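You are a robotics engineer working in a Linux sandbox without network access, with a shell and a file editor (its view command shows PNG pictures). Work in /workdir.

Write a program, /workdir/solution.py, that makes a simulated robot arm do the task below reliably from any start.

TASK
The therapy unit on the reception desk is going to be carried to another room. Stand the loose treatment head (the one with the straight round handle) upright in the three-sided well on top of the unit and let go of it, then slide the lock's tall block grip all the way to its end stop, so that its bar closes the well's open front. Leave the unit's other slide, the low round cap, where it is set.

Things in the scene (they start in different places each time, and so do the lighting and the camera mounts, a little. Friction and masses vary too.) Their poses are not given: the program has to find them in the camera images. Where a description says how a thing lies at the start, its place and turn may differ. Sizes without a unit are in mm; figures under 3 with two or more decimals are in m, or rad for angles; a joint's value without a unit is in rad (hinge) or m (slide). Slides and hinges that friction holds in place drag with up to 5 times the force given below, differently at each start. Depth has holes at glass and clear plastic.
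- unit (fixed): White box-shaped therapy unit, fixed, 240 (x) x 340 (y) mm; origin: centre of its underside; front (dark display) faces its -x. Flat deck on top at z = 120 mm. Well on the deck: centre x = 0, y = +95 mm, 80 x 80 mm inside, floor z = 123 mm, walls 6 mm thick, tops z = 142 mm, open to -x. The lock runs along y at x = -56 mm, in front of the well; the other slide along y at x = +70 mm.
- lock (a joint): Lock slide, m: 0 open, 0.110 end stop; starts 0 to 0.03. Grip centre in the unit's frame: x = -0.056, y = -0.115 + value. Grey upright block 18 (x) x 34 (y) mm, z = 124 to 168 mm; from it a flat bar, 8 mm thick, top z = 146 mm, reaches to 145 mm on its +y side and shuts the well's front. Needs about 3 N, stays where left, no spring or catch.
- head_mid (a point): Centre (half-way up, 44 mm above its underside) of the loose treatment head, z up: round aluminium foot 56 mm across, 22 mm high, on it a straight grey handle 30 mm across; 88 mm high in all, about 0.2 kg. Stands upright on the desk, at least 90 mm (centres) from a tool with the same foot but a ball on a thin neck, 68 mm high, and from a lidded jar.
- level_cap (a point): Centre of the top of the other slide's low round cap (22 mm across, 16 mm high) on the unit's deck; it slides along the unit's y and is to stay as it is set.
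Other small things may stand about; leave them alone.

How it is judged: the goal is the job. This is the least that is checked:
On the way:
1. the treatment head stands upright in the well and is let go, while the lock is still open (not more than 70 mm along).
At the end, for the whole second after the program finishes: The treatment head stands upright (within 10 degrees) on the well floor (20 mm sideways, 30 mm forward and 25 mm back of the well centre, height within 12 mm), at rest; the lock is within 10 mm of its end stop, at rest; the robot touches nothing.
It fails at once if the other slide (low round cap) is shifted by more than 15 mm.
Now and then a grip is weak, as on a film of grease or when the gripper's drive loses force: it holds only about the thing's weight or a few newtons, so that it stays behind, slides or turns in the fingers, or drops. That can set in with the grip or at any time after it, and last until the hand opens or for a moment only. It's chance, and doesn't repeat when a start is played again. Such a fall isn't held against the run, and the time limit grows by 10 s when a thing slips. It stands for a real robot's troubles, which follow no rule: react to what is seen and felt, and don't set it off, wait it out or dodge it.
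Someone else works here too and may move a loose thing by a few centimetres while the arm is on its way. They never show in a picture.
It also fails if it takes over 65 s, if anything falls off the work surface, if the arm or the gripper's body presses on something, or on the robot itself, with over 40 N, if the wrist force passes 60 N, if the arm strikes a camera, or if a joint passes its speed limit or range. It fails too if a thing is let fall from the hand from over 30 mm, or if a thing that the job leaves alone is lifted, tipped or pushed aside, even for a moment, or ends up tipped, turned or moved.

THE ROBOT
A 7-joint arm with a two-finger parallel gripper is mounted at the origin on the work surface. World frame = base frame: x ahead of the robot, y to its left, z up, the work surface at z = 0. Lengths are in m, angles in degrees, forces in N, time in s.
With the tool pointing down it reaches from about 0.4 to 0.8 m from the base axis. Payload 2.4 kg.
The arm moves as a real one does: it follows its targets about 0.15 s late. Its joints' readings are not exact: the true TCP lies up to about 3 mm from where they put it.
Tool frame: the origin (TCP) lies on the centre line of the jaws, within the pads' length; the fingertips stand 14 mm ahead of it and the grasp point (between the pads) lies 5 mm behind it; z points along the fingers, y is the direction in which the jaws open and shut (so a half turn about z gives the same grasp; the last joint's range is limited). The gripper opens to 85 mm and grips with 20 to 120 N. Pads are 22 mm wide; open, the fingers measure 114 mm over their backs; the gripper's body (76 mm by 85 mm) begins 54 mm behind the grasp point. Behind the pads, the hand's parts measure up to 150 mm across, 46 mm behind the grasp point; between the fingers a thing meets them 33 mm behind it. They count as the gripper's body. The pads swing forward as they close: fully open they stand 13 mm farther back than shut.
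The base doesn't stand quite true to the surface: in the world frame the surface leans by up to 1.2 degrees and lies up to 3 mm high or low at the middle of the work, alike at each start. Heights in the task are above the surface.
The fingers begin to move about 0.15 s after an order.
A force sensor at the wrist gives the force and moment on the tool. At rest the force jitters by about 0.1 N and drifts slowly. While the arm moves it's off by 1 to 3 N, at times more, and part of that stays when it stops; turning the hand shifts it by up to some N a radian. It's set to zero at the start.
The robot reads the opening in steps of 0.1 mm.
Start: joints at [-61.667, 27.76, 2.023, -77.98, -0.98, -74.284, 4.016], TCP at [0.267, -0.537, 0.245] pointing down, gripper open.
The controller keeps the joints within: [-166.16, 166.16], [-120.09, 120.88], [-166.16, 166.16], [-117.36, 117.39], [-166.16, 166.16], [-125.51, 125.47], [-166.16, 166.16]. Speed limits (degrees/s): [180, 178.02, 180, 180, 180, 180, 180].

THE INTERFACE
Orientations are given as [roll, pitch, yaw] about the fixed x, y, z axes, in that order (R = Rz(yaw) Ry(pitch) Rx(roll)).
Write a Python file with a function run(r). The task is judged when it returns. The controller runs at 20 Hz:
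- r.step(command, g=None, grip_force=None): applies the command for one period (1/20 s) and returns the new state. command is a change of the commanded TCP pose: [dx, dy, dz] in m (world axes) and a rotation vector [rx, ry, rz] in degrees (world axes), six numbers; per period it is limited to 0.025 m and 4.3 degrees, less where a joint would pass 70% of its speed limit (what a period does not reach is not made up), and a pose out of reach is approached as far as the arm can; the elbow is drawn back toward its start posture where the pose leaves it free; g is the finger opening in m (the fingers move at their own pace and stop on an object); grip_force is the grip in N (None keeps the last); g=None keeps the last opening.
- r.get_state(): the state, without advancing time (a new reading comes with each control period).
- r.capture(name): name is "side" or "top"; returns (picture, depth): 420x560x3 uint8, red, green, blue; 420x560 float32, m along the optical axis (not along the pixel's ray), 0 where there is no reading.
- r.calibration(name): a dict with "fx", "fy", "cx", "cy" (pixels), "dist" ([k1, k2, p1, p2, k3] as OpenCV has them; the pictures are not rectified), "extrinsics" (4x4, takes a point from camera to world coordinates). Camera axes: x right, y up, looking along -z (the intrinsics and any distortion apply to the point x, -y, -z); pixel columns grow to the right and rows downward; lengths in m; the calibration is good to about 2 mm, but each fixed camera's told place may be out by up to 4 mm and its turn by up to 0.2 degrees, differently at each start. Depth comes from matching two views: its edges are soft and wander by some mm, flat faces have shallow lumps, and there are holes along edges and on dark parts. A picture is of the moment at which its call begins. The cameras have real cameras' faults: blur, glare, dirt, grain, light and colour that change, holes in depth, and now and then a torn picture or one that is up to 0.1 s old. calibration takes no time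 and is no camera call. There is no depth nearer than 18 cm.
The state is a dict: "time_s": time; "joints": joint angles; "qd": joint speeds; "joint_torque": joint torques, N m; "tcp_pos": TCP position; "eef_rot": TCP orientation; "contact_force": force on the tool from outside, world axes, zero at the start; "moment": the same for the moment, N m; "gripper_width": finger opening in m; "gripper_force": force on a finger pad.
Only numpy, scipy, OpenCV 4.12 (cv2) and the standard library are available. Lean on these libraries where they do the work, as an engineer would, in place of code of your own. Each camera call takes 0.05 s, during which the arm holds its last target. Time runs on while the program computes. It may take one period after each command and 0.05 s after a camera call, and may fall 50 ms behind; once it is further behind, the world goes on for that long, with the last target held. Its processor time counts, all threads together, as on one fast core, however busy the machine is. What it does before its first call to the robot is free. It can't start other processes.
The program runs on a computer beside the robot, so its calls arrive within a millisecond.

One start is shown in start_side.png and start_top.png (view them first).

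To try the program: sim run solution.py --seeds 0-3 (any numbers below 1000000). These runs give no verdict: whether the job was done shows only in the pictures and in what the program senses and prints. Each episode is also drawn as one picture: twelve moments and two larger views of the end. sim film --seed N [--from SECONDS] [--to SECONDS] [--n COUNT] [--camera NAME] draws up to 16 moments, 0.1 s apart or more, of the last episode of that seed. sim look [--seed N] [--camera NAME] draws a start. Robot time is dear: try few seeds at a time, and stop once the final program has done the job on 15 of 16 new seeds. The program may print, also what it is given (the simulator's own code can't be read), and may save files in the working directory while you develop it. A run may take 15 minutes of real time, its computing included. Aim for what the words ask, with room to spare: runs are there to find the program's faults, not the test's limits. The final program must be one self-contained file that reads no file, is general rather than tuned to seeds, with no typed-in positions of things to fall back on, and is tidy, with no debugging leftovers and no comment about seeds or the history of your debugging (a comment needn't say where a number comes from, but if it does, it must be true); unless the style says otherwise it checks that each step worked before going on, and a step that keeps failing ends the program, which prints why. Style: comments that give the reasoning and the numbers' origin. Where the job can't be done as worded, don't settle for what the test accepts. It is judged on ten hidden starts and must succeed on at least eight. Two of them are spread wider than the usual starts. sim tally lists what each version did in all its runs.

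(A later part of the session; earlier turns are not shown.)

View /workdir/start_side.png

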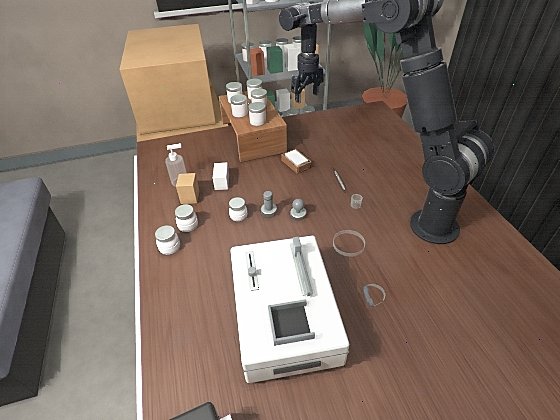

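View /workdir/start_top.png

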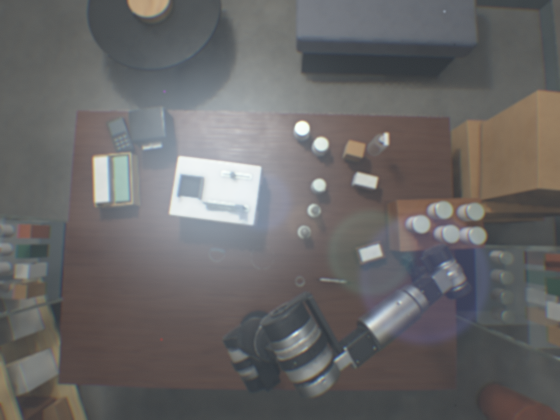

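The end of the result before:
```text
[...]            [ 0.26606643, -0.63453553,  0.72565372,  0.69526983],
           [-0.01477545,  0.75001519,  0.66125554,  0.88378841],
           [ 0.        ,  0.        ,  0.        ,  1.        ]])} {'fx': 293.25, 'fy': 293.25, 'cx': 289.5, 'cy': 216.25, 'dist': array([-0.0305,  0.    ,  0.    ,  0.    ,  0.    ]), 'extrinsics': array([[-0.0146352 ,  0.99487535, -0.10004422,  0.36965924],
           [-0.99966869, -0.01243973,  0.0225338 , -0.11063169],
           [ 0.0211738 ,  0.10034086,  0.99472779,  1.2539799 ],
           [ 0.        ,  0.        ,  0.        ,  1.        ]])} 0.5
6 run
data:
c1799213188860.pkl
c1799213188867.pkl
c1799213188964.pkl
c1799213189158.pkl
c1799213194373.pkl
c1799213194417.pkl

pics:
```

```bash
cd /workdir; cat > view.py <<'E'
import numpy as np, cv2, pickle, glob
def cloud(depth,c):
    K=np.array([[c['fx'],0,c['cx']],[0,c['fy'],c['cy']],[0,0,1]])
    u,v=np.meshgrid(np.arange(560.),np.arange(420.))
    n=cv2.undistortPoints(np.stack([u,v],-1).reshape(-1,1,2),K,np.array(c['dist'])).reshape(420,560,2)
    p=np.stack([n[...,0]*depth,-n[...,1]*depth,-depth],-1)
    E=c['extrinsics'];return p@E[:3,:3].T+E[:3,3]
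if __name__=='__main__':
  fs=sorted(glob.glob('data/c*.pkl'))
  ims=[];hs=[]
  for f in fs:
    d=pickle.load(open(f,'rb'))
    ims.append(d['side'][0][0][...,::-1])
  cv2.imwrite('pics/a.png',np.vstack([np.hstack(ims[:3]),np.hstack(ims[3:6])]))
  cv2.imwrite('pics/b.png',np.vstack([np.hstack([pickle.load(open(f,'rb'))['top'][0][0][...,::-1] for f in g]) for g in (fs[:3],fs[3:6])]))
  d=pickle.load(open(fs[0],'rb'));rows=[]
  for n,(x,y,w,h,s) in (('side',(160,150,240,240,3)),('top',(160,110,180,180,4))):
    im,dp=d[n][0];P=cloud(dp,d[n+'_cal'])
    z=cv2.applyColorMap(np.clip((P[...,2]+.02)/.2*255,0,255).astype(np.uint8),cv2.COLORMAP_TURBO);z[dp==0]=0
    rows.append(np.hstack([cv2.resize(a[y:y+h,x:x+w],None,fx=s,fy=s,interpolation=cv2.INTER_NEAREST) for a in (im[...,::-1],z)]))
  cv2.imwrite('pics/c.png',np.vstack(rows))
E
python3 view.py
```

View /workdir/pics/a.png

View /workdir/pics/b.png

View /workdir/pics/c.png

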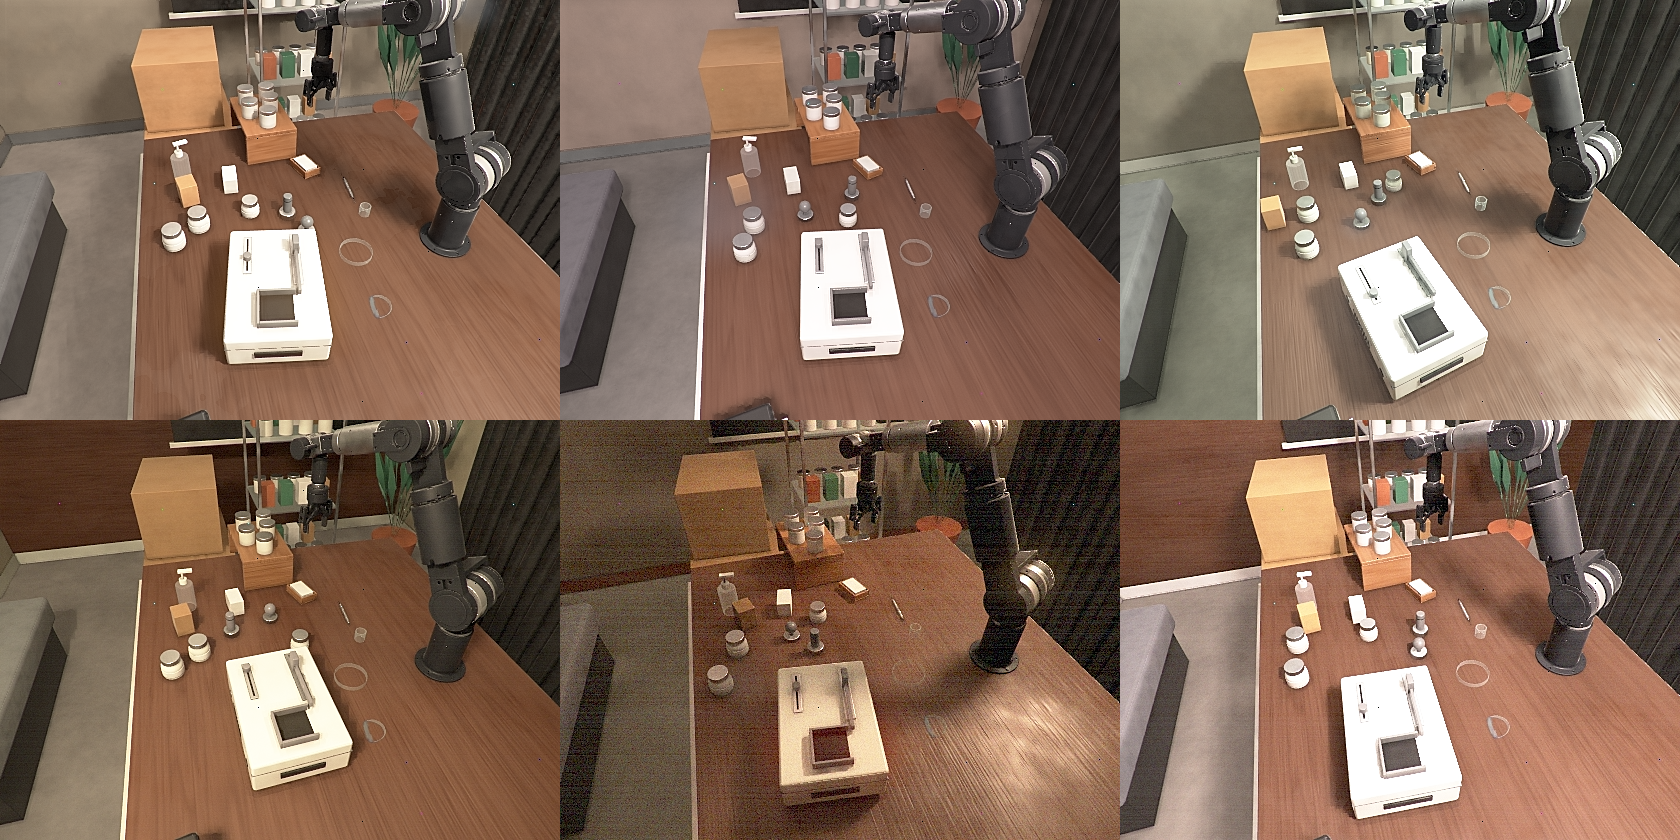

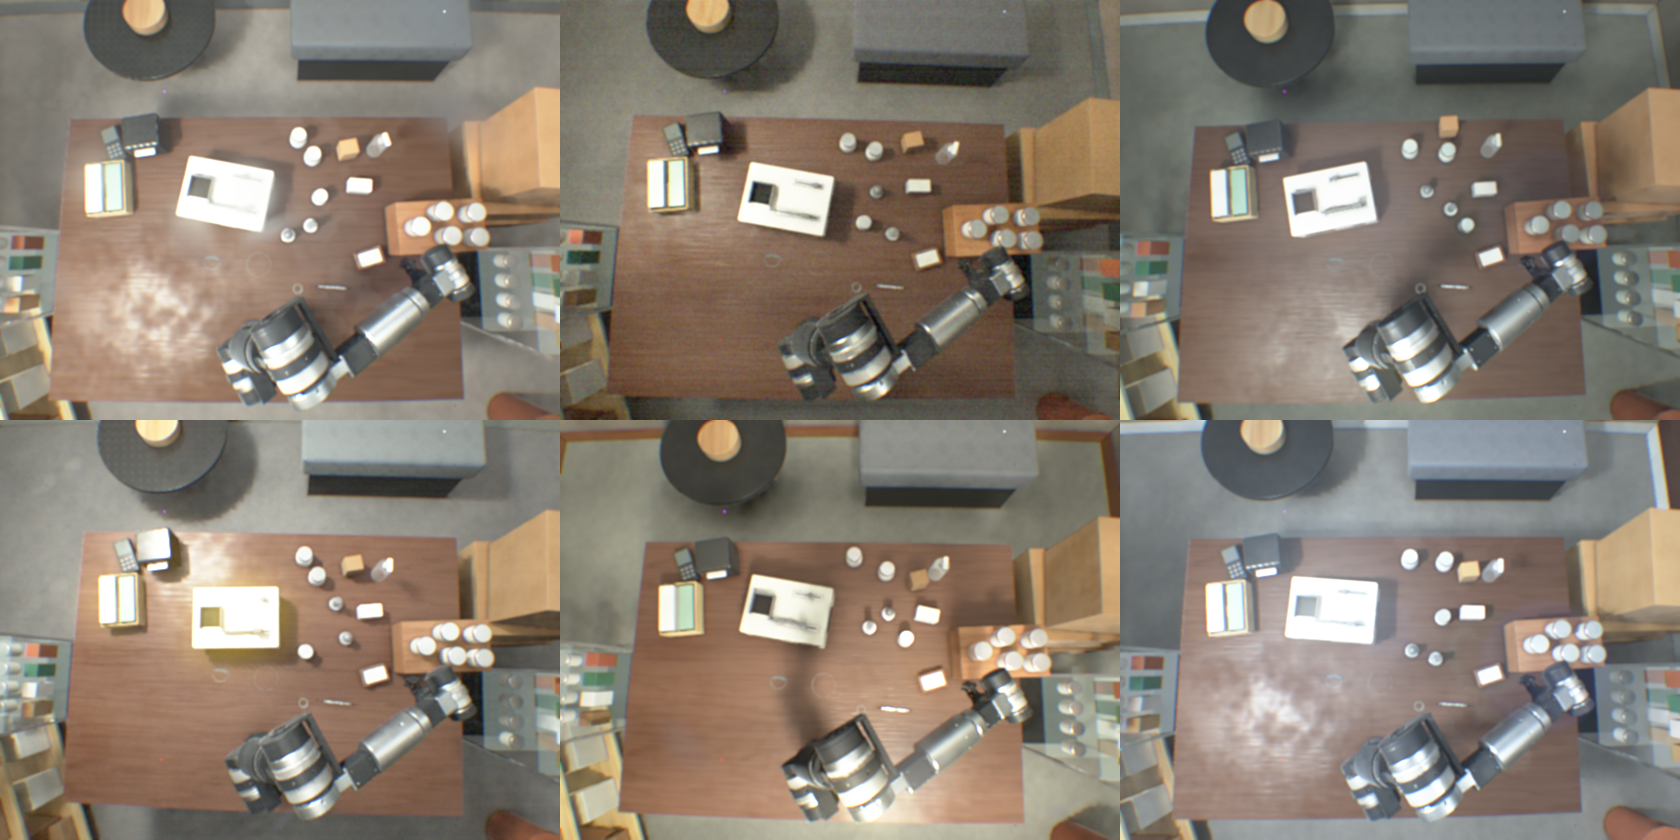

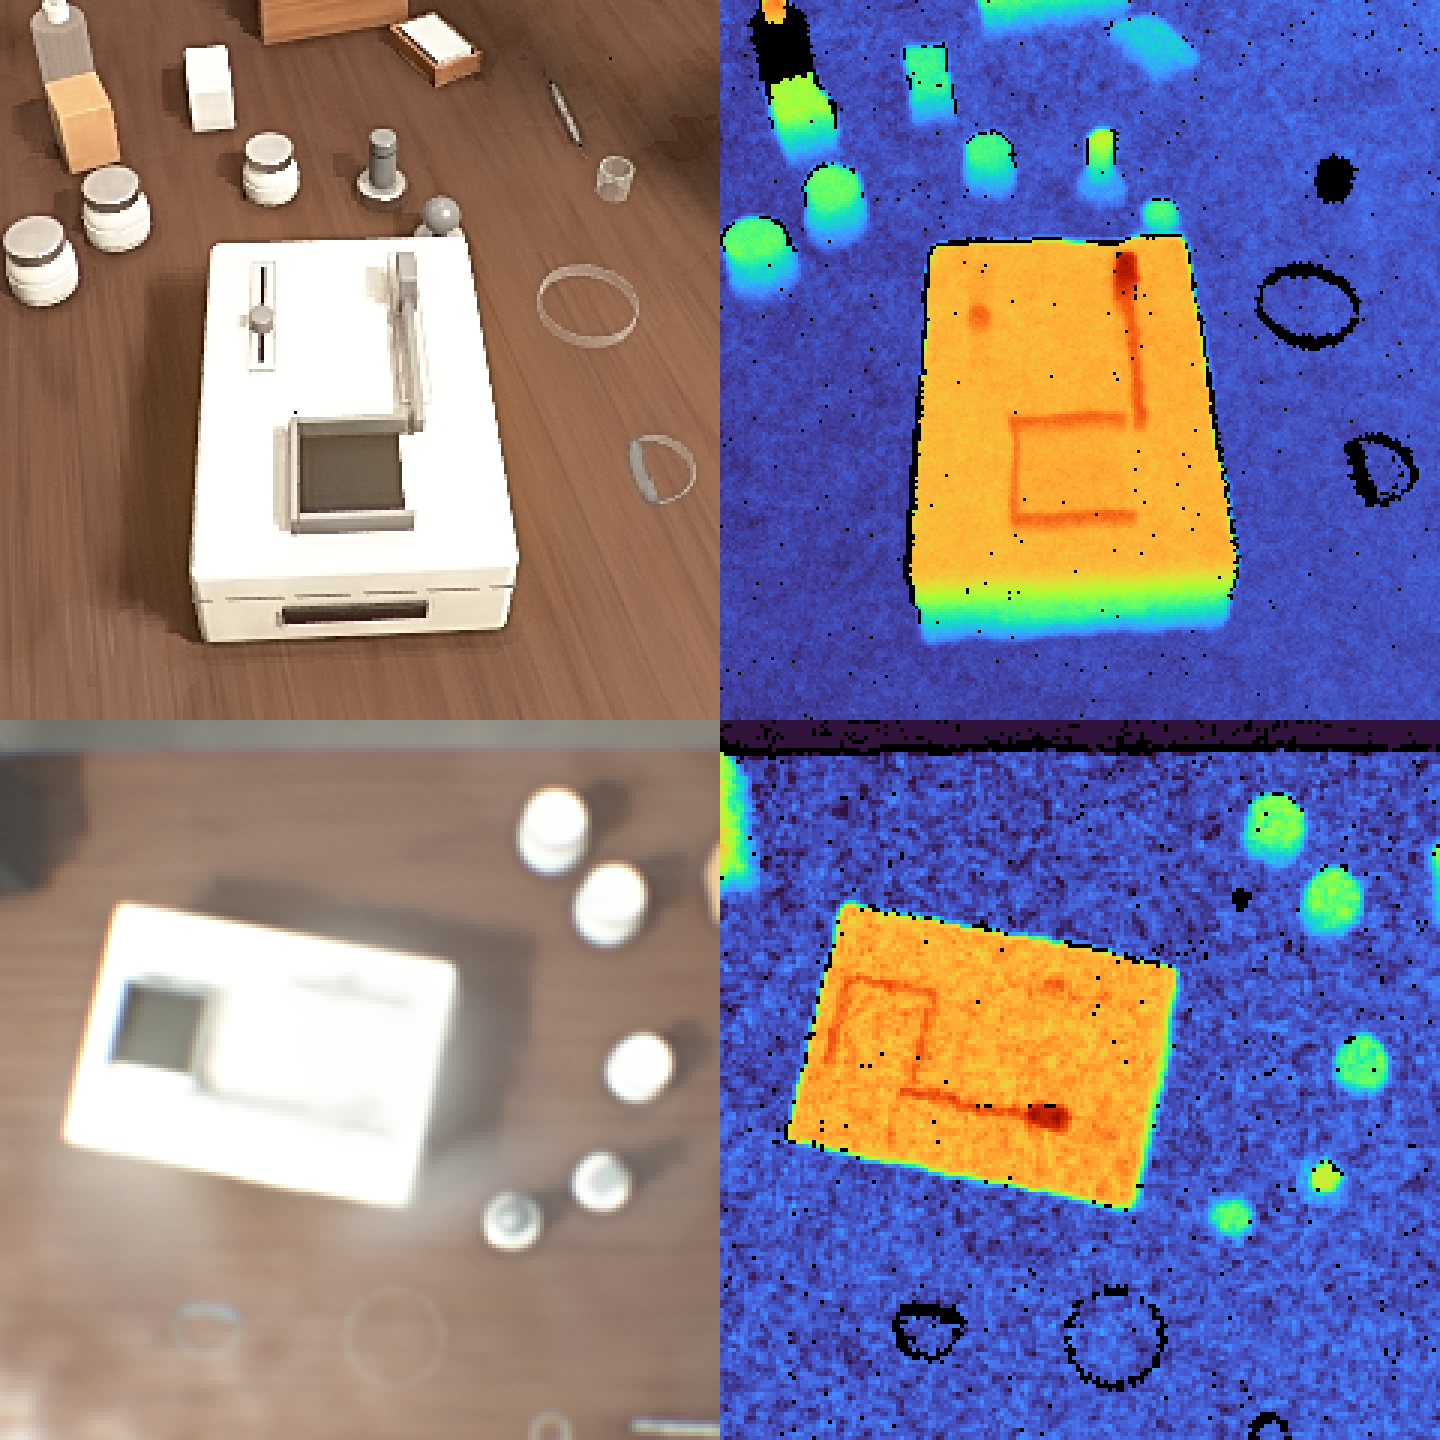

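```bash
cd /workdir; cat > v2.py <<'E'
from view import *
import warnings;warnings.simplefilter('ignore')
fs=sorted(glob.glob('data/c*.pkl'))
rows=[]
for f in fs:
  d=pickle.load(open(f,'rb'));row=[]
  for n in ('side','top'):
    D=np.array([x[1] for x in d[n]]);D[D==0]=np.nan
    m=np.nanmedian(D,0);P=cloud(m,d[n+'_cal']).reshape(-1,3)
    ok=np.isfinite(P[:,2])&(P[:,0]>.15)&(P[:,0]<.85)&(abs(P[:,1])<.55)
    Q=P[ok];s=abs(Q[:,2])<.02
    for t in (.008,.005,.004):
        A=np.c_[Q[:,:2]-[.5,0],np.ones(len(Q))];c=np.linalg.lstsq(A[s],Q[s,2],rcond=None)[0];h=Q[:,2]-A@c;s=abs(h)<t
    dk=abs(h-.12)<.008
    print(n,'plane',np.round(c*1000,1),'res',round(h[s].std()*1000,2),'temporal',round(np.nanmedian(np.nanstd(D,0,ddof=1).ravel()[ok])*1000,2),'deck',round(np.median(h[dk])*1000,1))
    im=np.zeros((700,400,3),np.uint8);o=np.argsort(h)
    col=cv2.applyColorMap(np.clip((h+.01)/.19*255,0,255).astype(np.uint8)[:,None],cv2.COLORMAP_TURBO)[:,0]
    for i in o:
        cv2.circle(im,(int((Q[i,0]-.33)*1000),int((Q[i,1]+.33)*1000)),1,col[i].tolist(),-1)
    row.append(im)
  rows.append(np.hstack(row))
cv2.imwrite('pics/a.png',np.vstack([np.hstack(rows[:2]),np.hstack(rows[2:4])]))
E
python3 v2.py
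```

View /workdir/pics/a.png

```text
side plane [-9.4 -2.6 -3.2] res 1.45 temporal 2.38 deck 120.3
top plane [-5.7 -2.9 -1.1] res 2.08 temporal 4.79 deck 120.5
side plane [-3.7 -3.2 -0.1] res 1.51 temporal 2.51 deck 119.9
top plane [-4.1 -4.   0.2] res 2.11 temporal 4.99 deck 120.6
side plane [-7.6 -5.5  1.3] res 1.5 temporal 2.45 deck 120.1
top plane [-7.7 -1.3 -0.9] res 2.09 temporal 4.98 deck 120.1
side plane [-5.8 -7.9  2.4] res 1.47 temporal 2.44 deck 120.0
top plane [-6.  -6.1 -0.5] res 2.11 temporal 5.01 deck 120.4
side plane [-8.5 -3.2 -2.2] res 1.51 temporal 2.47 deck 120.0
top plane [-5.6 -2.2 -4. ] res 2.1 temporal 5.07 deck 120.1
side plane [-5.2 -2.5 -2.2] res 1.51 temporal 2.44 deck 120.5
top plane [-6.7 -3.4 -0.5] res 2.11 temporal 4.89 deck 120.0
```

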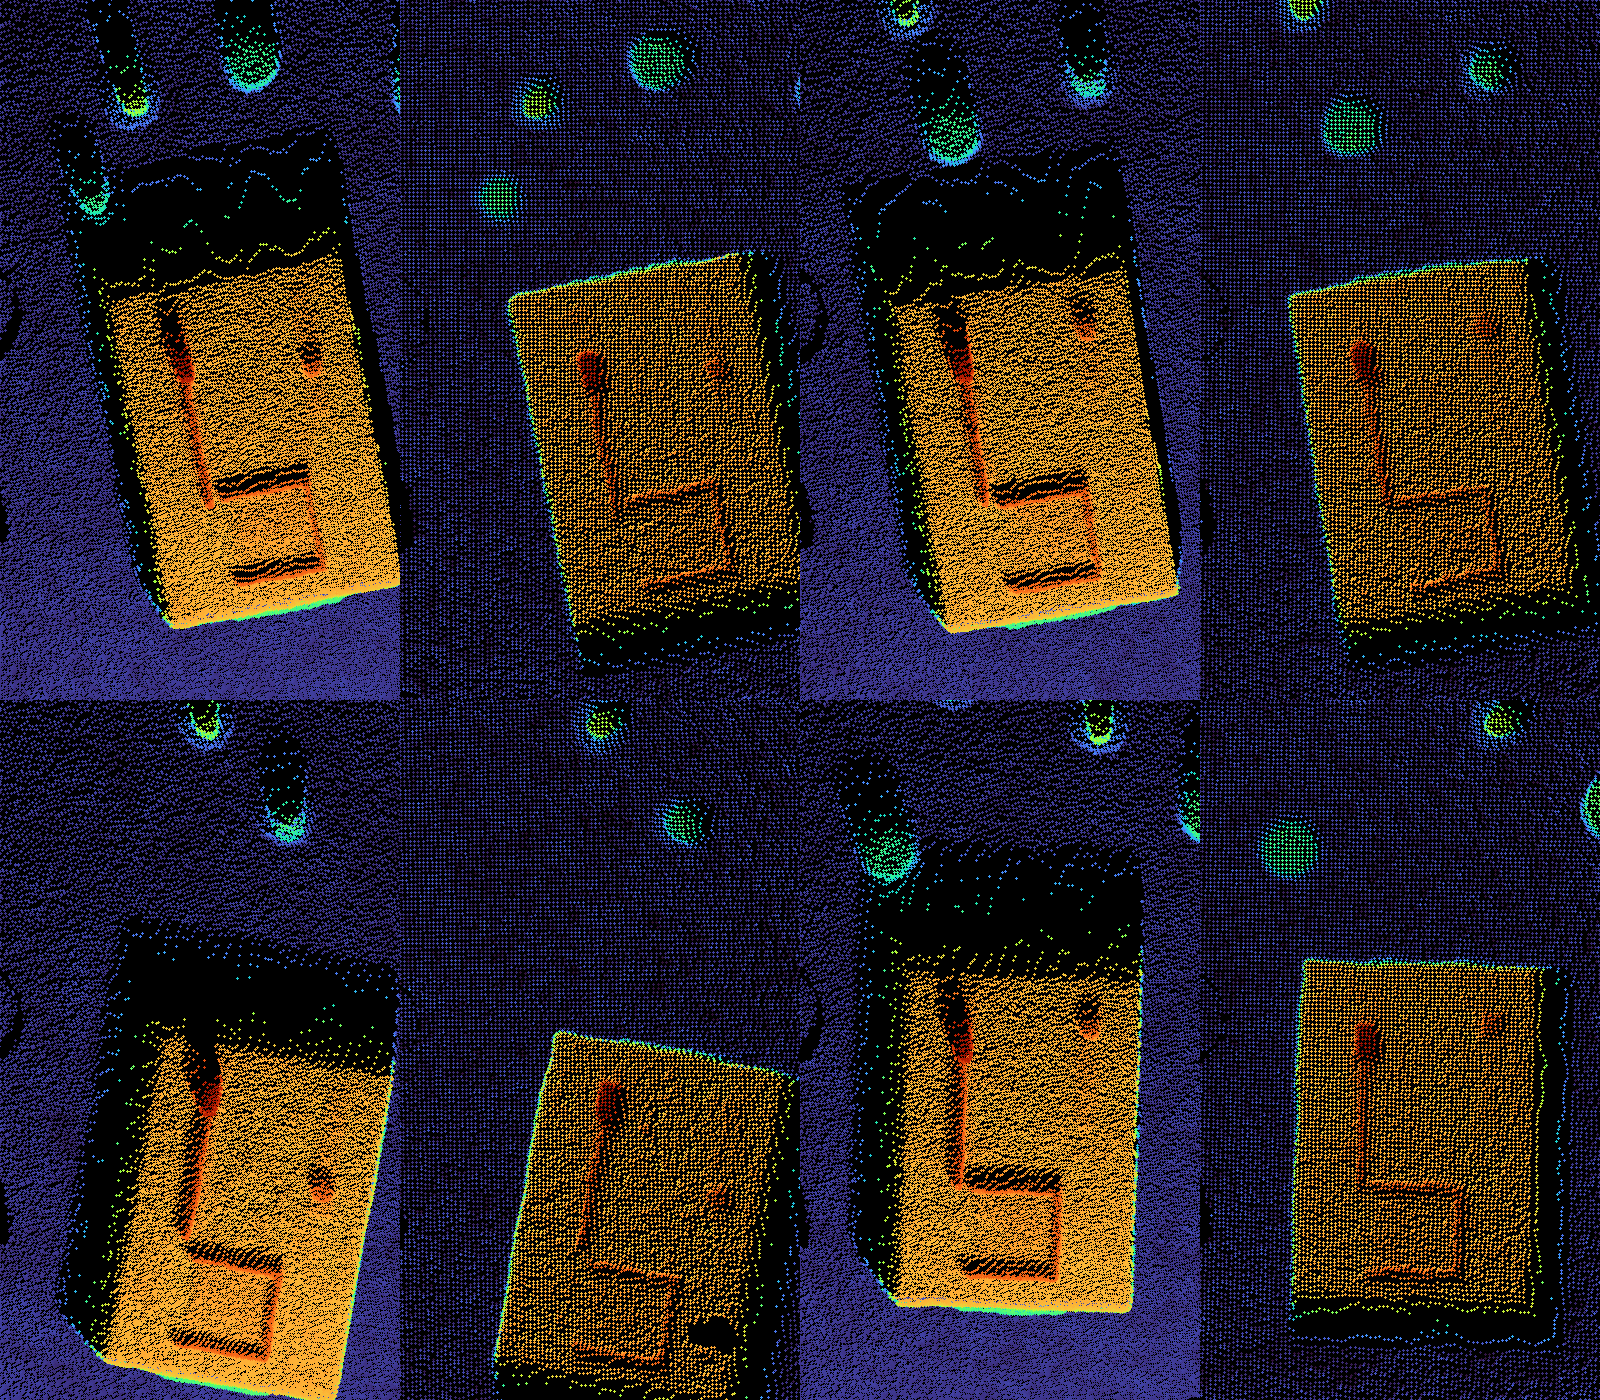

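```bash
cd /workdir; cat > p1.py <<'E'
"""Stand the treatment head in the therapy unit's well, then push the lock shut.

Things are found in depth alone, since light and colour change too much: the
shapes given in the task are rendered, blurred as the cameras blur them, and
fitted to the measured depth.  All positions are in the desk frame, which is the
world frame leaned and lifted so that the desk top is z = 0.  Lengths are in m.
"""
import cv2
import numpy as np
from scipy import ndimage
from scipy.optimize import least_squares
from scipy.spatial.transform import Rotation

UP = np.array([0.0, 0.0, 1.0])
PERIOD = 0.05

# Sizes from the task description.
DECK_SIZE = (0.240, 0.340)
DECK_Z = 0.120
WELL = np.array([0.0, 0.095, 0.123])     # centre of the well floor, unit frame
LOCK_X, LOCK_Y0, LOCK_END = -0.056, -0.115, 0.110
LOCK_HALF_Y, LOCK_TOP = 0.017, 0.168
FOOT_R, FOOT_H = 0.028, 0.022
HANDLE_R, HEAD_H = 0.015, 0.088


class Failure(Exception):
    """A step cannot be done; the message says why."""


def unit_vector(v):
    return v / np.linalg.norm(v)


def turn_z(angle):
    return Rotation.from_euler("z", angle).as_matrix()


# --------------------------------------------------------------------- shapes

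class Unit:
    """The therapy unit: its place and turn on the desk and the lock's value."""

    def __init__(self, x, y, yaw, lock):
        self.origin = np.array([x, y, 0.0])
        self.yaw, self.lock = yaw, lock
        self.axes = turn_z(yaw)

    def to_desk(self, p):
        return np.asarray(p) @ self.axes.T + self.origin

    def to_local(self, p):
        return (p - self.origin) @ self.axes

    def boxes(self):
        """Low and high corners of the body, three well walls, grip and bar."""
        y = LOCK_Y0 + self.lock
        return np.array([
            [(-0.120, -0.170, 0.000), (0.120, 0.170, DECK_Z)],
            [(-0.040, 0.049, DECK_Z), (0.046, 0.055, 0.142)],
            [(-0.040, 0.135, DECK_Z), (0.046, 0.141, 0.142)],
            [(0.040, 0.049, DECK_Z), (0.046, 0.141, 0.142)],
            [(LOCK_X - 0.009, y - LOCK_HALF_Y, DECK_Z), (LOCK_X + 0.009, y + LOCK_HALF_Y, LOCK_TOP)],
            [(LOCK_X - 0.004, y, 0.124), (LOCK_X + 0.004, y + 0.145, 0.146)],
        ])

    def cast(self, eye, rays):
        """Depth at which rays (3 x ...) meet the unit or the desk (slab method)."""
        start = self.to_local(eye).astype(np.float32)
        inverse = 1 / (np.tensordot(self.axes.T.astype(np.float32), rays, 1) + 1e-12)
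        depth = -start[2] * inverse[2]
        for box in self.boxes().astype(np.float32):
            a, b = ((corner - start)[:, None, None] * inverse for corner in box)
            enter, leave = np.minimum(a, b).max(0), np.maximum(a, b).min(0)
            depth = np.where((enter < leave) & (enter < depth), enter, depth)
        return depth


class Head:
    """The treatment head: the centre of its underside and its axis."""

    def __init__(self, base, axis=UP):
        self.base, self.axis = np.array(base, float), unit_vector(axis)

    def at(self, height):
        return self.base + height * self.axis

    @property
    def tilt(self):
        return np.arccos(np.clip(self.axis[2], -1, 1))

    def cast(self, eye, rays):
        """Depth at which rays meet the foot or the handle; infinite on a miss."""
        start = eye - self.base
        start_along = start @ self.axis
        along = np.tensordot(self.axis, rays, 1) + 1e-12
        a = (rays * rays).sum(0) - along ** 2 + 1e-12
        b = np.tensordot(start, rays, 1) - start_along * along
        depth = np.full(along.shape, np.inf)
        for radius, height in ((FOOT_R, FOOT_H), (HANDLE_R, HEAD_H)):
            square = b * b - a * (start @ start - start_along ** 2 - radius ** 2)
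            root = np.sqrt(np.maximum(square, 0))
            ends = -start_along / along, (height - start_along) / along
            enter = np.maximum((-b - root) / a, np.minimum(*ends))
            leave = np.minimum((-b + root) / a, np.maximum(*ends))
            depth = np.where((enter < leave) & (enter < depth), enter, depth)
        return depth


# -------------------------------------------------------------------- cameras

BLUR = {'side':1.0,'top':1.0}
class Camera:
    """One fixed depth camera, and its latest view."""

    def __init__(self, r, name):
        self.r, self.name = r, name
        cal = r.calibration(name)
        self.matrix = np.array([[cal["fx"], 0, cal["cx"]], [0, cal["fy"], cal["cy"]], [0, 0, 1.0]])
        self.dist = np.asarray(cal["dist"], float)
        pose = np.asarray(cal["extrinsics"], float)
        self.eye = pose[:3, 3].copy()
        self.axes = pose[:3, :3] * [1, -1, -1]      # OpenCV's axes: y down, z ahead
        pixels = np.dstack(np.meshgrid(np.arange(560.0), np.arange(420.0)))
        flat = cv2.undistortPoints(pixels.reshape(-1, 1, 2), self.matrix, self.dist)
        self.own_rays = np.dstack([flat.reshape(420, 560, 2), np.ones((420, 560))])
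        self.depth = None

    def look(self, frames):
        """Keep the median of some frames: it cuts noise and outvotes a torn one."""
        stack = np.array([self.r.capture(self.name)[1] for _ in range(frames)])
        count = (stack > 0).sum(0)
        stack = np.sort(np.where(stack > 0, stack, np.nan), axis=0)   # holes sort last
        middle = np.array([np.maximum(count - 1, 0) // 2, count // 2])
        self.depth = np.take_along_axis(stack, middle, 0).mean(0)

    def points(self):
        seen = np.isfinite(self.depth)
        return (self.own_rays[seen] * self.depth[seen, None]) @ self.axes.T + self.eye

    def desk_plane(self):
        """Slopes and height (a, b, c) of the desk, z = a x + b y + c."""
        p = self.points()[::5]
        p = p[in_reach(p)]
        rows = np.c_[p[:, :2], np.ones(len(p))]
        plane = np.zeros(3)
        for band in (0.020, 0.008, 0.005):      # the first band covers the stated lean
            on = np.abs(p[:, 2] - rows @ plane) < band
            if on.sum() < 500:
                raise Failure(f"the {self.name} camera does not see the desk")
            plane = np.linalg.lstsq(rows[on], p[on, 2], rcond=None)[0]
        return plane

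    def rebase(self, axes, origin):
        """Express the camera's pose in the frame with these axes and origin."""
        self.eye = axes.T @ (self.eye - origin)
        self.axes = axes.T @ self.axes

    def patch(self, centre, radius):
        """The part of the latest view that shows a ball around centre."""
        p = self.axes.T @ (centre - self.eye)
        u, v = cv2.projectPoints(p[None], np.zeros(3), np.zeros(3), self.matrix, self.dist)[0].ravel()
        half = radius * self.matrix[0, 0] / p[2]
        u0, v0 = int(np.clip(u - half, 0, 550)), int(np.clip(v - half, 0, 410))
        return Patch(self, np.s_[v0:max(int(v + half), v0 + 8), u0:max(int(u + half), u0 + 8)])


class Patch:
    """A window of measured depth that rendered shapes are compared with."""

    def __init__(self, camera, window):
        self.name = camera.name
        self.eye = camera.eye.copy()
        self.depth = camera.depth[window]
        self.seen = np.isfinite(self.depth)
        # Four rays a pixel, so that outlines move smoothly during a fit.
        rays = cv2.resize((camera.own_rays[window] @ camera.axes.T).astype(np.float32), None, fx=2, fy=2)
        self.rays = np.ascontiguousarray(rays.transpose(2, 0, 1))

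    def cast(self, shape):
        return shape.cast(self.eye, self.rays)

    def soften(self, fine):
        coarse = cv2.resize(fine, self.depth.shape[::-1], interpolation=cv2.INTER_AREA)
        return cv2.GaussianBlur(coarse, (0, 0), BLUR[self.name])

    def error(self, fine):
        """Measured less rendered depth; zero in the holes."""
        return np.where(self.seen, self.depth - self.soften(fine), 0.0)


def in_reach(p):
    """Which points lie on the half ring ahead that the hand can reach, with a margin."""
    radius = np.hypot(p[:, 0], p[:, 1])
    return (radius > 0.25) & (radius < 0.90) & (p[:, 0] > 0.1)


def plane_frame(plane):
    """Axes and origin of the frame that lies on a plane z = a x + b y + c."""
    normal = unit_vector(np.array([-plane[0], -plane[1], 1.0]))
    return Rotation.from_rotvec(np.cross(UP, normal)).as_matrix(), plane[2] * UP


def fit(errors, start, steps, rounds):
    """Robust least squares.  Rendered outlines are stepped, so the slopes are
    taken over steps of about a millimetre rather than over tiny ones."""
    def slopes(x):
        here = errors(x)
        return np.array([(errors(x + d) - here) / d.sum() for d in np.diag(steps)]).T

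    # Errors well over the depth noise (2 to 5 mm) come from other things.
    result = least_squares(errors, start, slopes, loss="cauchy", f_scale=0.008,
                           x_scale=steps, max_nfev=rounds, ftol=1e-3)
    return result.x, result.cost


# ----------------------------------------------------------------- perception

CELL = 0.004            # height map cell, about one pixel of the top camera
MAP_CORNER = np.array([0.0, -0.9])
MAP_SHAPE = (250, 450)


def height_map(points):
    """Highest point in each cell; -1 where nothing was seen."""
    cells = np.floor((points[:, :2] - MAP_CORNER) / CELL).astype(int)
    inside = ((cells >= 0) & (cells < MAP_SHAPE)).all(1)
    heights = np.full(MAP_SHAPE, -1.0, np.float32)
    np.maximum.at(heights, tuple(cells[inside].T), points[inside, 2].astype(np.float32))
    return heights


def cell_centres(cells):
    return (np.asarray(cells) + 0.5) * CELL + MAP_CORNER


def guess_unit(points):
    """Rough pose of the unit, from the deck-sized patch at deck height."""
    heights = height_map(points[(points[:, 2] > DECK_Z - 0.01) & (points[:, 2] < LOCK_TOP + 0.01)])
    mask = cv2.morphologyEx(np.uint8(heights > 0), cv2.MORPH_CLOSE, np.ones((3, 3)))
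    mask = cv2.morphologyEx(mask, cv2.MORPH_OPEN, np.ones((5, 5)))
    best, best_misfit = None, 0.06
    for outline in cv2.findContours(mask, cv2.RETR_EXTERNAL, cv2.CHAIN_APPROX_SIMPLE)[0]:
        centre, size, angle = cv2.minAreaRect(np.float32(cell_centres(outline[:, 0, ::-1])))
        misfit = np.abs(np.sort(size) - DECK_SIZE).sum()
        if misfit < best_misfit:
            best, best_misfit = (*centre, np.radians(angle + 90 * (size[0] > size[1]))), misfit
    if best is None:
        raise Failure("no box of the unit's size is in view")
    return best


def fit_unit(camera, x, y, yaw, lock):
    patch = camera.patch(np.array([x, y, DECK_Z]), 0.22)
    pose, _ = fit(lambda q: patch.error(patch.cast(Unit(*q))).ravel(),
                  [x, y, yaw, lock], [0.001, 0.001, 0.005, 0.002], 6)
    return pose
E
cat > t1.py <<'E'
from p1 import *
import p1,pickle,glob,time
class R:
    def __init__(s,f): s.d=pickle.load(open(f,'rb'));s.i=0
    def calibration(s,n): return s.d[n+'_cal']
    def capture(s,n): s.i+=1;return s.d[n][s.i%5]
if __name__=='__main__':
 rows=[]
 for f in sorted(glob.glob('data/c*.pkl')):
    r=R(f);cams=[Camera(r,n) for n in('side','top')]
    for c in cams: c.look(5);c.rebase(*plane_frame(c.desk_plane()))
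    P=np.vstack([c.points() for c in cams]);x,y,yaw=guess_unit(P)
    yaw=(yaw+np.pi/2)%np.pi-np.pi/2;print(np.round([x,y,yaw],4));row=[]
    for c in cams:
        t=time.process_time();q=fit_unit(c,x,y,yaw,.015);t=time.process_time()-t
        pa=c.patch(np.array([x,y,.12]),.22);fine=pa.cast(Unit(*q));cs=[]
        for b in (.5,.8,1,1.2,1.5,2):
            BLUR[c.name]=b;cs.append(np.log1p((pa.error(fine)/.008)**2).mean())
        BLUR[c.name]=1
        print('  ',c.name,np.round(q,4),round(t,2),np.round(cs,3))
        row.append(cv2.resize(np.clip(pa.error(fine)*5000+128,0,255).astype(np.uint8),(500,500),interpolation=0))
    rows.append(np.vstack(row))
 cv2.imwrite('pics/a.png',np.hstack(rows[:3]))
E
python3 t1.py
```

View /workdir/pics/a.png

```text
[ 0.586   0.1102 -0.1892]
   side [ 0.5834  0.1092 -0.1946  0.0298] 0.41 [0.35  0.349 0.354 0.366 0.39  0.44 ]
   top [ 0.588   0.1095 -0.1958  0.0317] 0.17 [0.221 0.216 0.232 0.26  0.312 0.406]
[ 0.5627  0.1159 -0.1799]
   side [ 0.5638  0.116  -0.1691  0.0242] 0.35 [0.262 0.263 0.269 0.28  0.303 0.352]
   top [ 0.5616  0.1113 -0.1595  0.0233] 0.19 [0.244 0.239 0.255 0.28  0.332 0.427]
[0.5741 0.1852 0.1747]
   side [0.5759 0.1847 0.1775 0.0048] 0.47 [0.19  0.194 0.198 0.203 0.216 0.25 ]
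   top [0.5705 0.1879 0.1772 0.0045] 0.19 [0.361 0.358 0.371 0.392 0.436 0.523]
[0.5462 0.1053 0.0238]
   side [0.5466 0.1072 0.0303 0.0243] 0.41 [0.327 0.325 0.326 0.33  0.343 0.383]
   top [0.5459 0.1026 0.0294 0.0239] 0.11 [0.237 0.229 0.248 0.278 0.334 0.432]
[ 0.6046  0.1339 -0.1651]
   side [ 0.6046  0.134  -0.1682  0.0299] 0.39 [0.236 0.237 0.243 0.254 0.277 0.326]
   top [ 0.6054  0.1374 -0.168   0.0302] 0.16 [0.291 0.287 0.298 0.32  0.365 0.456]
[ 0.5963  0.1705 -0.0809]
   side [ 0.5971  0.1695 -0.0854  0.0258] 0.41 [0.212 0.213 0.219 0.229 0.251 0.299]
   top [ 0.5955  0.1667 -0.0864  0.0272] 0.13 [0.369 0.363 0.371 0.388 0.429 0.515]
```

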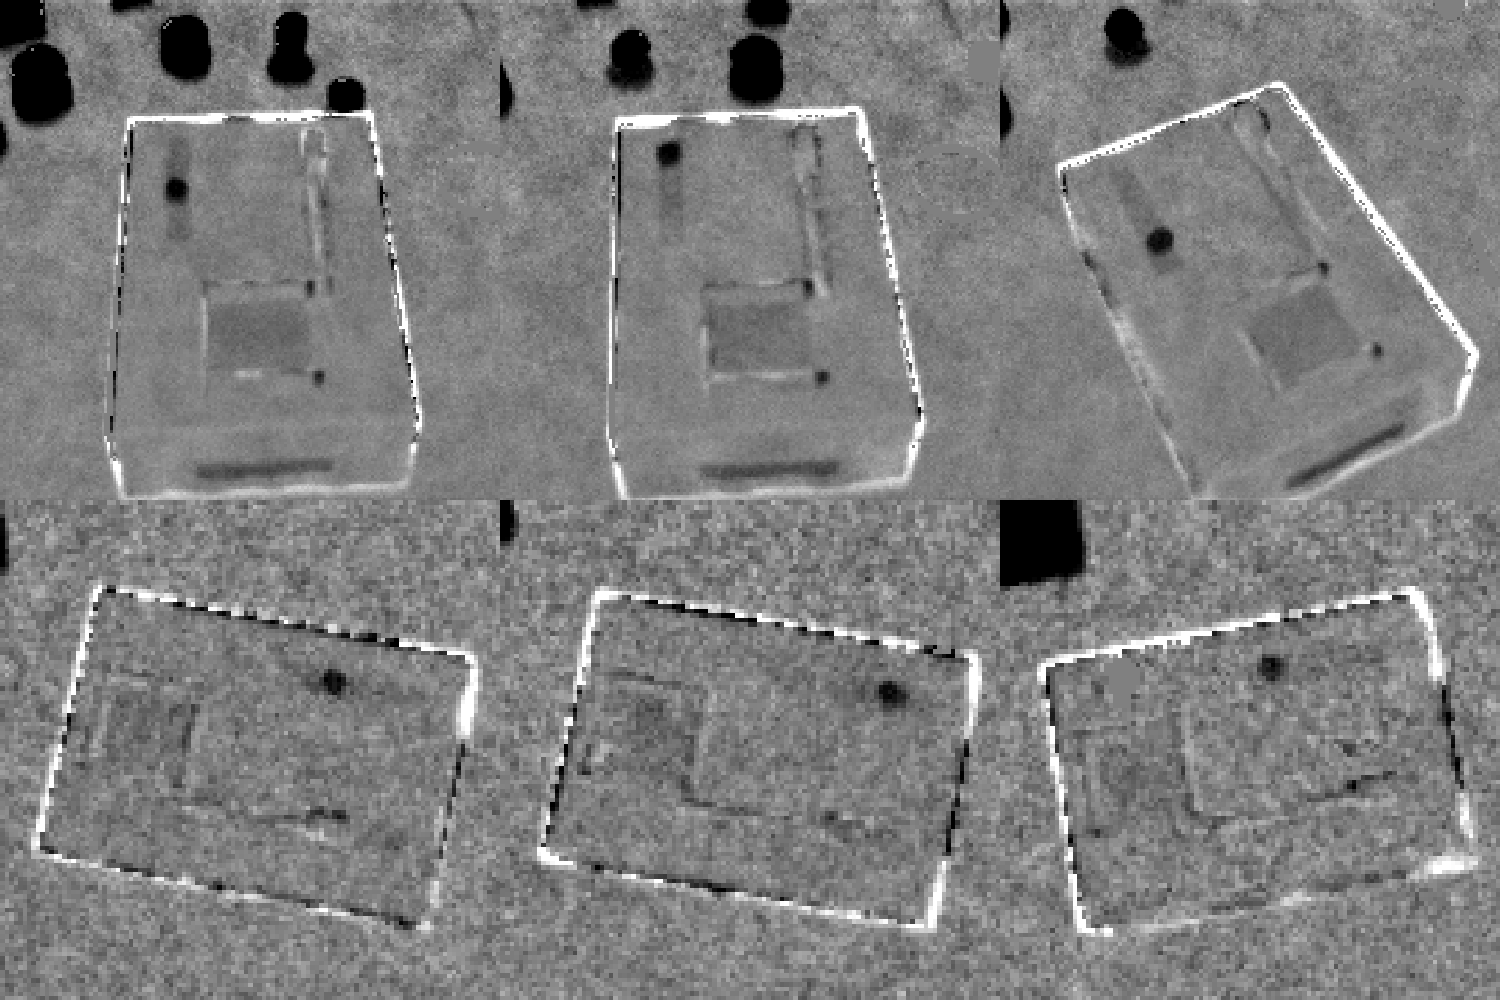

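```bash
cd /workdir; python3 - <<'E'
s=open('p1.py').read()
s=s.replace("BLUR = {'side':1.0,'top':1.0}\n","").replace("BLUR[self.name])","0.8)    # pixels; fitted to captures").replace("        self.name = camera.name\n","")
s=s.replace("[(-0.040, 0.049, DECK_Z), (0.046, 0.055","[(-0.046, 0.049, DECK_Z), (0.046, 0.055").replace("[(-0.040, 0.135","[(-0.046, 0.135")
s=s.replace("y, 0.124), (LOCK_X + 0.004","y, 0.138), (LOCK_X + 0.004")
s+='''

class HeadFit:
    """Compares poses of the head with what the cameras show around one place."""

    def __init__(self, cameras, unit, centre, radius=0.075):
        self.patches = [camera.patch(centre, radius) for camera in cameras]
        self.scenery = [patch.cast(unit) for patch in self.patches]

    def errors(self, head):
        # Clipped, so that the fingers and neighbours have no pull on the fit.
        parts = [patch.error(np.minimum(scenery, patch.cast(head))).ravel()
                 for patch, scenery in zip(self.patches, self.scenery)]
        return np.clip(np.concatenate(parts), -0.04, 0.04)

    def cost(self, head):
        return np.log1p((self.errors(head) / 0.008) ** 2).sum()

    def standing(self, guess):
        """Fit the place of a head that stands upright at the guess's height."""
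        def pose(q):
            return Head([*q, guess.base[2]])
        return pose(fit(lambda q: self.errors(pose(q)), guess.base[:2], [0.001] * 2, 12)[0])

    def free(self, guess):
        """Fit place and axis, turning about the middle to keep the two apart."""
        across = np.linalg.svd(guess.axis[None])[2][1:]

        def pose(q):
            axis = unit_vector(guess.axis + q[3:] @ across)
            return Head(q[:3] - axis * HEAD_H / 2, axis)
        start = [*guess.at(HEAD_H / 2), 0, 0]
        return pose(fit(lambda q: self.errors(pose(q)), start, [0.001] * 3 + [0.025] * 2, 15)[0])

    def agreement(self, head):
        """Shares of the foot, the lower and the upper handle that are seen where
        they should be.  What is hidden by something far nearer does not count."""
        good, total = np.zeros(3), np.zeros(3)
        for patch, scenery in zip(self.patches, self.scenery):
            fine = patch.cast(head)
            error = patch.error(np.minimum(scenery, fine))
            inner = cv2.erode(np.uint8(fine < scenery), np.ones((5, 5)))[::2, ::2] > 0
            inner &= patch.seen & (error > -0.10)
            hits = patch.eye + (patch.rays[:, ::2, ::2][:, inner] * fine[::2, ::2][inner]).T
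            part = np.digitize((hits - head.base) @ head.axis, [FOOT_H + 0.003, 0.070])
            total += np.bincount(part, minlength=3)
            good += np.bincount(part, np.abs(error[inner]) < 0.012, minlength=3)
        return good, total


def handle_tops(points, floor):
    """Places where points crowd at the height of the top of a standing handle,
    which is above the ball tool's 68 mm."""
    band = points[np.abs(points[:, 2] - floor - 0.083) < 0.011]
    cells = np.floor((band[:, :2] - MAP_CORNER) / CELL).astype(int)
    counts = np.zeros(MAP_SHAPE, np.float32)
    np.add.at(counts, tuple(cells.T), 1)
    crowd = cv2.GaussianBlur(counts, (0, 0), 2.5)
    peaks = (crowd == ndimage.maximum_filter(crowd, 9)) & (crowd > 0.15)
    return [(Head([*xy, floor]),c) for xy,c in zip(cell_centres(np.argwhere(peaks)),crowd[peaks])]
'''
open('p1.py','w').write(s)
E
cat > t2.py <<'E'
from t1 import *
for f in sorted(glob.glob('data/c*.pkl')):
    r=R(f);cams=[Camera(r,n) for n in('side','top')]
    for c in cams: c.look(5);c.rebase(*plane_frame(c.desk_plane()))
    P=np.vstack([c.points() for c in cams]);x,y,yaw=guess_unit(P)
    yaw=(yaw+np.pi/2)%np.pi-np.pi/2
    qs=np.array([fit_unit(c,x,y,yaw,.015) for c in cams]);u=Unit(*qs.mean(0));print(f,np.round(qs,4).tolist())
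    for c,q in zip(cams,qs): c.eye[:2]+=u.origin[:2]-q[:2]
    for cs in (cams,cams[:1]):
        t=time.process_time()
        P=np.vstack([c.points() for c in cs]);P=P[in_reach(P)];L=u.to_local(P);P=P[(abs(L[:,0])>.135)|(abs(L[:,1])>.185)]
        res=[]
        for g,cr in handle_tops(P,0):
            F=HeadFit(cs,u,g.at(.044));h=F.standing(g);good,tot=F.agreement(h);res.append((good.sum()/max(tot.sum(),1),h,good/np.maximum(tot,1),tot,cr,F))
        res.sort(key=lambda a:-a[0]);print(' ',len(cs),'cams',len(res),'cands',round(time.process_time()-t,2))
        for a in res[:3]: print('     ',round(a[0],2),np.round(a[1].base*1000,1),np.round(a[2],2),a[3],round(a[4],2))
        h=res[0][5].free(res[0][1]);print('      free',np.round(h.base*1000,1),round(np.degrees(h.tilt),1))
E
python3 t2.py
```

```text
data/c1799213188860.pkl [[0.5838, 0.1093, -0.1931, 0.0308], [0.5881, 0.1095, -0.1967, 0.0319]]
  2 cams 13 cands 0.59
      0.98 [ 465.4 -227.4    0. ] [0.99 0.98 0.96] [158.  86. 102.] 1.48
      0.71 [ 777.9 -366.7    0. ] [0.54 0.79 0.92] [157. 102.  89.] 1.92
      0.63 [ 829.6 -172.6    0. ] [0.72 0.78 0.31] [194. 121. 108.] 0.46
      free [ 465.4 -227.4    0. ] 0.0
  1 cams 7 cands 0.21
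      1.0 [ 465.4 -227.6    0. ] [1. 1. 1.] [113.  79.  57.] 0.89
      0.81 [ 780.  -367.4    0. ] [0.64 0.92 0.98] [104.  77.  51.] 1.07
      0.78 [ 451.2 -566.9    0. ] [0.59 1.   0.83] [71. 54. 35.] 0.77
      free [ 465.4 -227.6    0. ] 0.0
data/c1799213188867.pkl [[0.5641, 0.116, -0.1662, 0.0251], [0.5618, 0.1116, -0.1577, 0.0235]]
  2 cams 11 cands 0.53
      0.97 [ 434.9 -323.2    0. ] [0.99 0.95 0.94] [141.  76.  88.] 1.28
      0.75 [ 819.8 -388.2    0. ] [0.66 0.74 0.9 ] [145. 100.  83.] 1.06
      0.68 [ 500.2 -563.7    0. ] [0.55 0.9  0.65] [125.  79.  68.] 1.09
      free [ 435.1 -323.6   -2.4] 0.2
  1 cams 8 cands 0.22
      0.95 [ 436.1 -319.8    0. ] [1.   0.87 0.98] [93. 68. 46.] 0.72
      0.82 [ 414.7 -563.     0. ] [0.63 0.98 0.94] [68. 54. 31.] 0.7
      0.8 [ 820.3 -385.4    0. ] [0.67 0.89 0.92] [101.  72.  49.] 0.67
      free [ 436.5 -321.1   -0.6] 0.9
data/c1799213188964.pkl [[0.5759, 0.1847, 0.1775, 0.0053], [0.5705, 0.1882, 0.1792, 0.0047]]
  2 cams 10 cands 0.53
      0.96 [ 533.2 -305.4    0. ] [0.98 0.96 0.94] [141.  91.  89.] 1.23
      0.64 [ 366.4 -566.2    0. ] [0.57 0.84 0.53] [126.  81.  73.] 1.06
      0.63 [ 409.7 -566.1    0. ] [0.53 0.91 0.52] [129.  75.  73.] 1.1
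      free [ 534.  -307.4   -1.7] 1.7
  1 cams 5 cands 0.19
      1.0 [ 533. -305.    0.] [1. 1. 1.] [100.  75.  48.] 0.78
      0.76 [ 496.9 -563.6    0. ] [0.65 0.95 0.71] [74. 55. 38.] 0.79
      0.75 [ 411.4 -567.2    0. ] [0.63 0.86 0.79] [71. 59. 34.] 0.79
      free [ 533.7 -306.7   -0.9] 1.1
data/c1799213189158.pkl [[0.5466, 0.1072, 0.0304, 0.0242], [0.5461, 0.1027, 0.0306, 0.0236]]
  2 cams 11 cands 0.53
      1.0 [ 628.8 -305.7    0. ] [1.   0.99 1.  ] [151.  97.  92.] 1.24
      0.73 [ 782.4 -349.7    0. ] [0.59 0.76 0.91] [154. 103.  93.] 1.89
      0.65 [ 459.7 -566.6    0. ] [0.6  0.84 0.54] [126.  86.  78.] 1.16
      free [ 629.5 -306.6   -0.8] 0.9
  1 cams 7 cands 0.22
      1.0 [ 628.7 -306.1    0. ] [1. 1. 1.] [106.  77.  54.] 0.75
      0.85 [ 370.8 -570.8    0. ] [0.78 0.98 0.8 ] [72. 55. 30.] 0.65
      0.81 [ 786.9 -350.4    0. ] [0.67 0.88 0.98] [106.  78.  51.] 1.1
      free [ 629.2 -306.8   -1.4] 0.6
data/c1799213194373.pkl [[0.6048, 0.134, -0.1677, 0.0302], [0.6054, 0.1371, -0.1679, 0.0305]]
  2 cams 10 cands 0.48
      0.97 [ 552.1 -201.9    0. ] [0.99 1.   0.92] [153.  94. 103.] 1.37
      0.7 [ 746.4 -392.     0. ] [0.6  0.69 0.92] [152.  96.  84.] 2.01
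      0.68 [795. 395.   0.] [0.46 0.95 0.71] [52. 37. 31.] 0.41
      free [ 552.9 -203.5   -1. ] 1.8
  1 cams 6 cands 0.18
      0.98 [ 551.8 -201.3    0. ] [1.   1.   0.92] [118.  78.  65.] 0.83
      0.84 [ 755.1 -390.3    0. ] [0.72 0.91 0.98] [104.  70.  52.] 1.15
      0.79 [ 371.2 -569.5    0. ] [0.64 0.95 0.83] [69. 55. 30.] 0.72
      free [ 552.8 -205.1   -0.9] 3.1
data/c1799213194417.pkl [[0.5973, 0.1695, -0.0837, 0.0268], [0.5955, 0.1669, -0.0868, 0.0273]]
  2 cams 11 cands 0.52
      0.94 [ 400.6 -244.7    0. ] [0.92 0.99 0.92] [147.  81.  99.] 1.36
      0.7 [ 761.5 -375.4    0. ] [0.63 0.64 0.91] [150. 101.  82.] 1.97
      0.63 [ 367.8 -569.5    0. ] [0.51 0.88 0.55] [123.  82.  67.] 1.1
      free [ 4.015e+02 -2.470e+02  4.000e-01] 2.4
  1 cams 4 cands 0.12
      0.99 [ 399.8 -246.6    0. ] [0.98 1.   1.  ] [106.  77.  55.] 0.85
      0.86 [ 761.5 -375.7    0. ] [0.78 0.88 1.  ] [101.  74.  48.] 1.1
      0.83 [ 495.8 -568.8    0. ] [0.75 0.95 0.81] [71. 55. 36.] 0.74
      free [ 3.998e+02 -2.489e+02 -3.000e-01] 2.6
```

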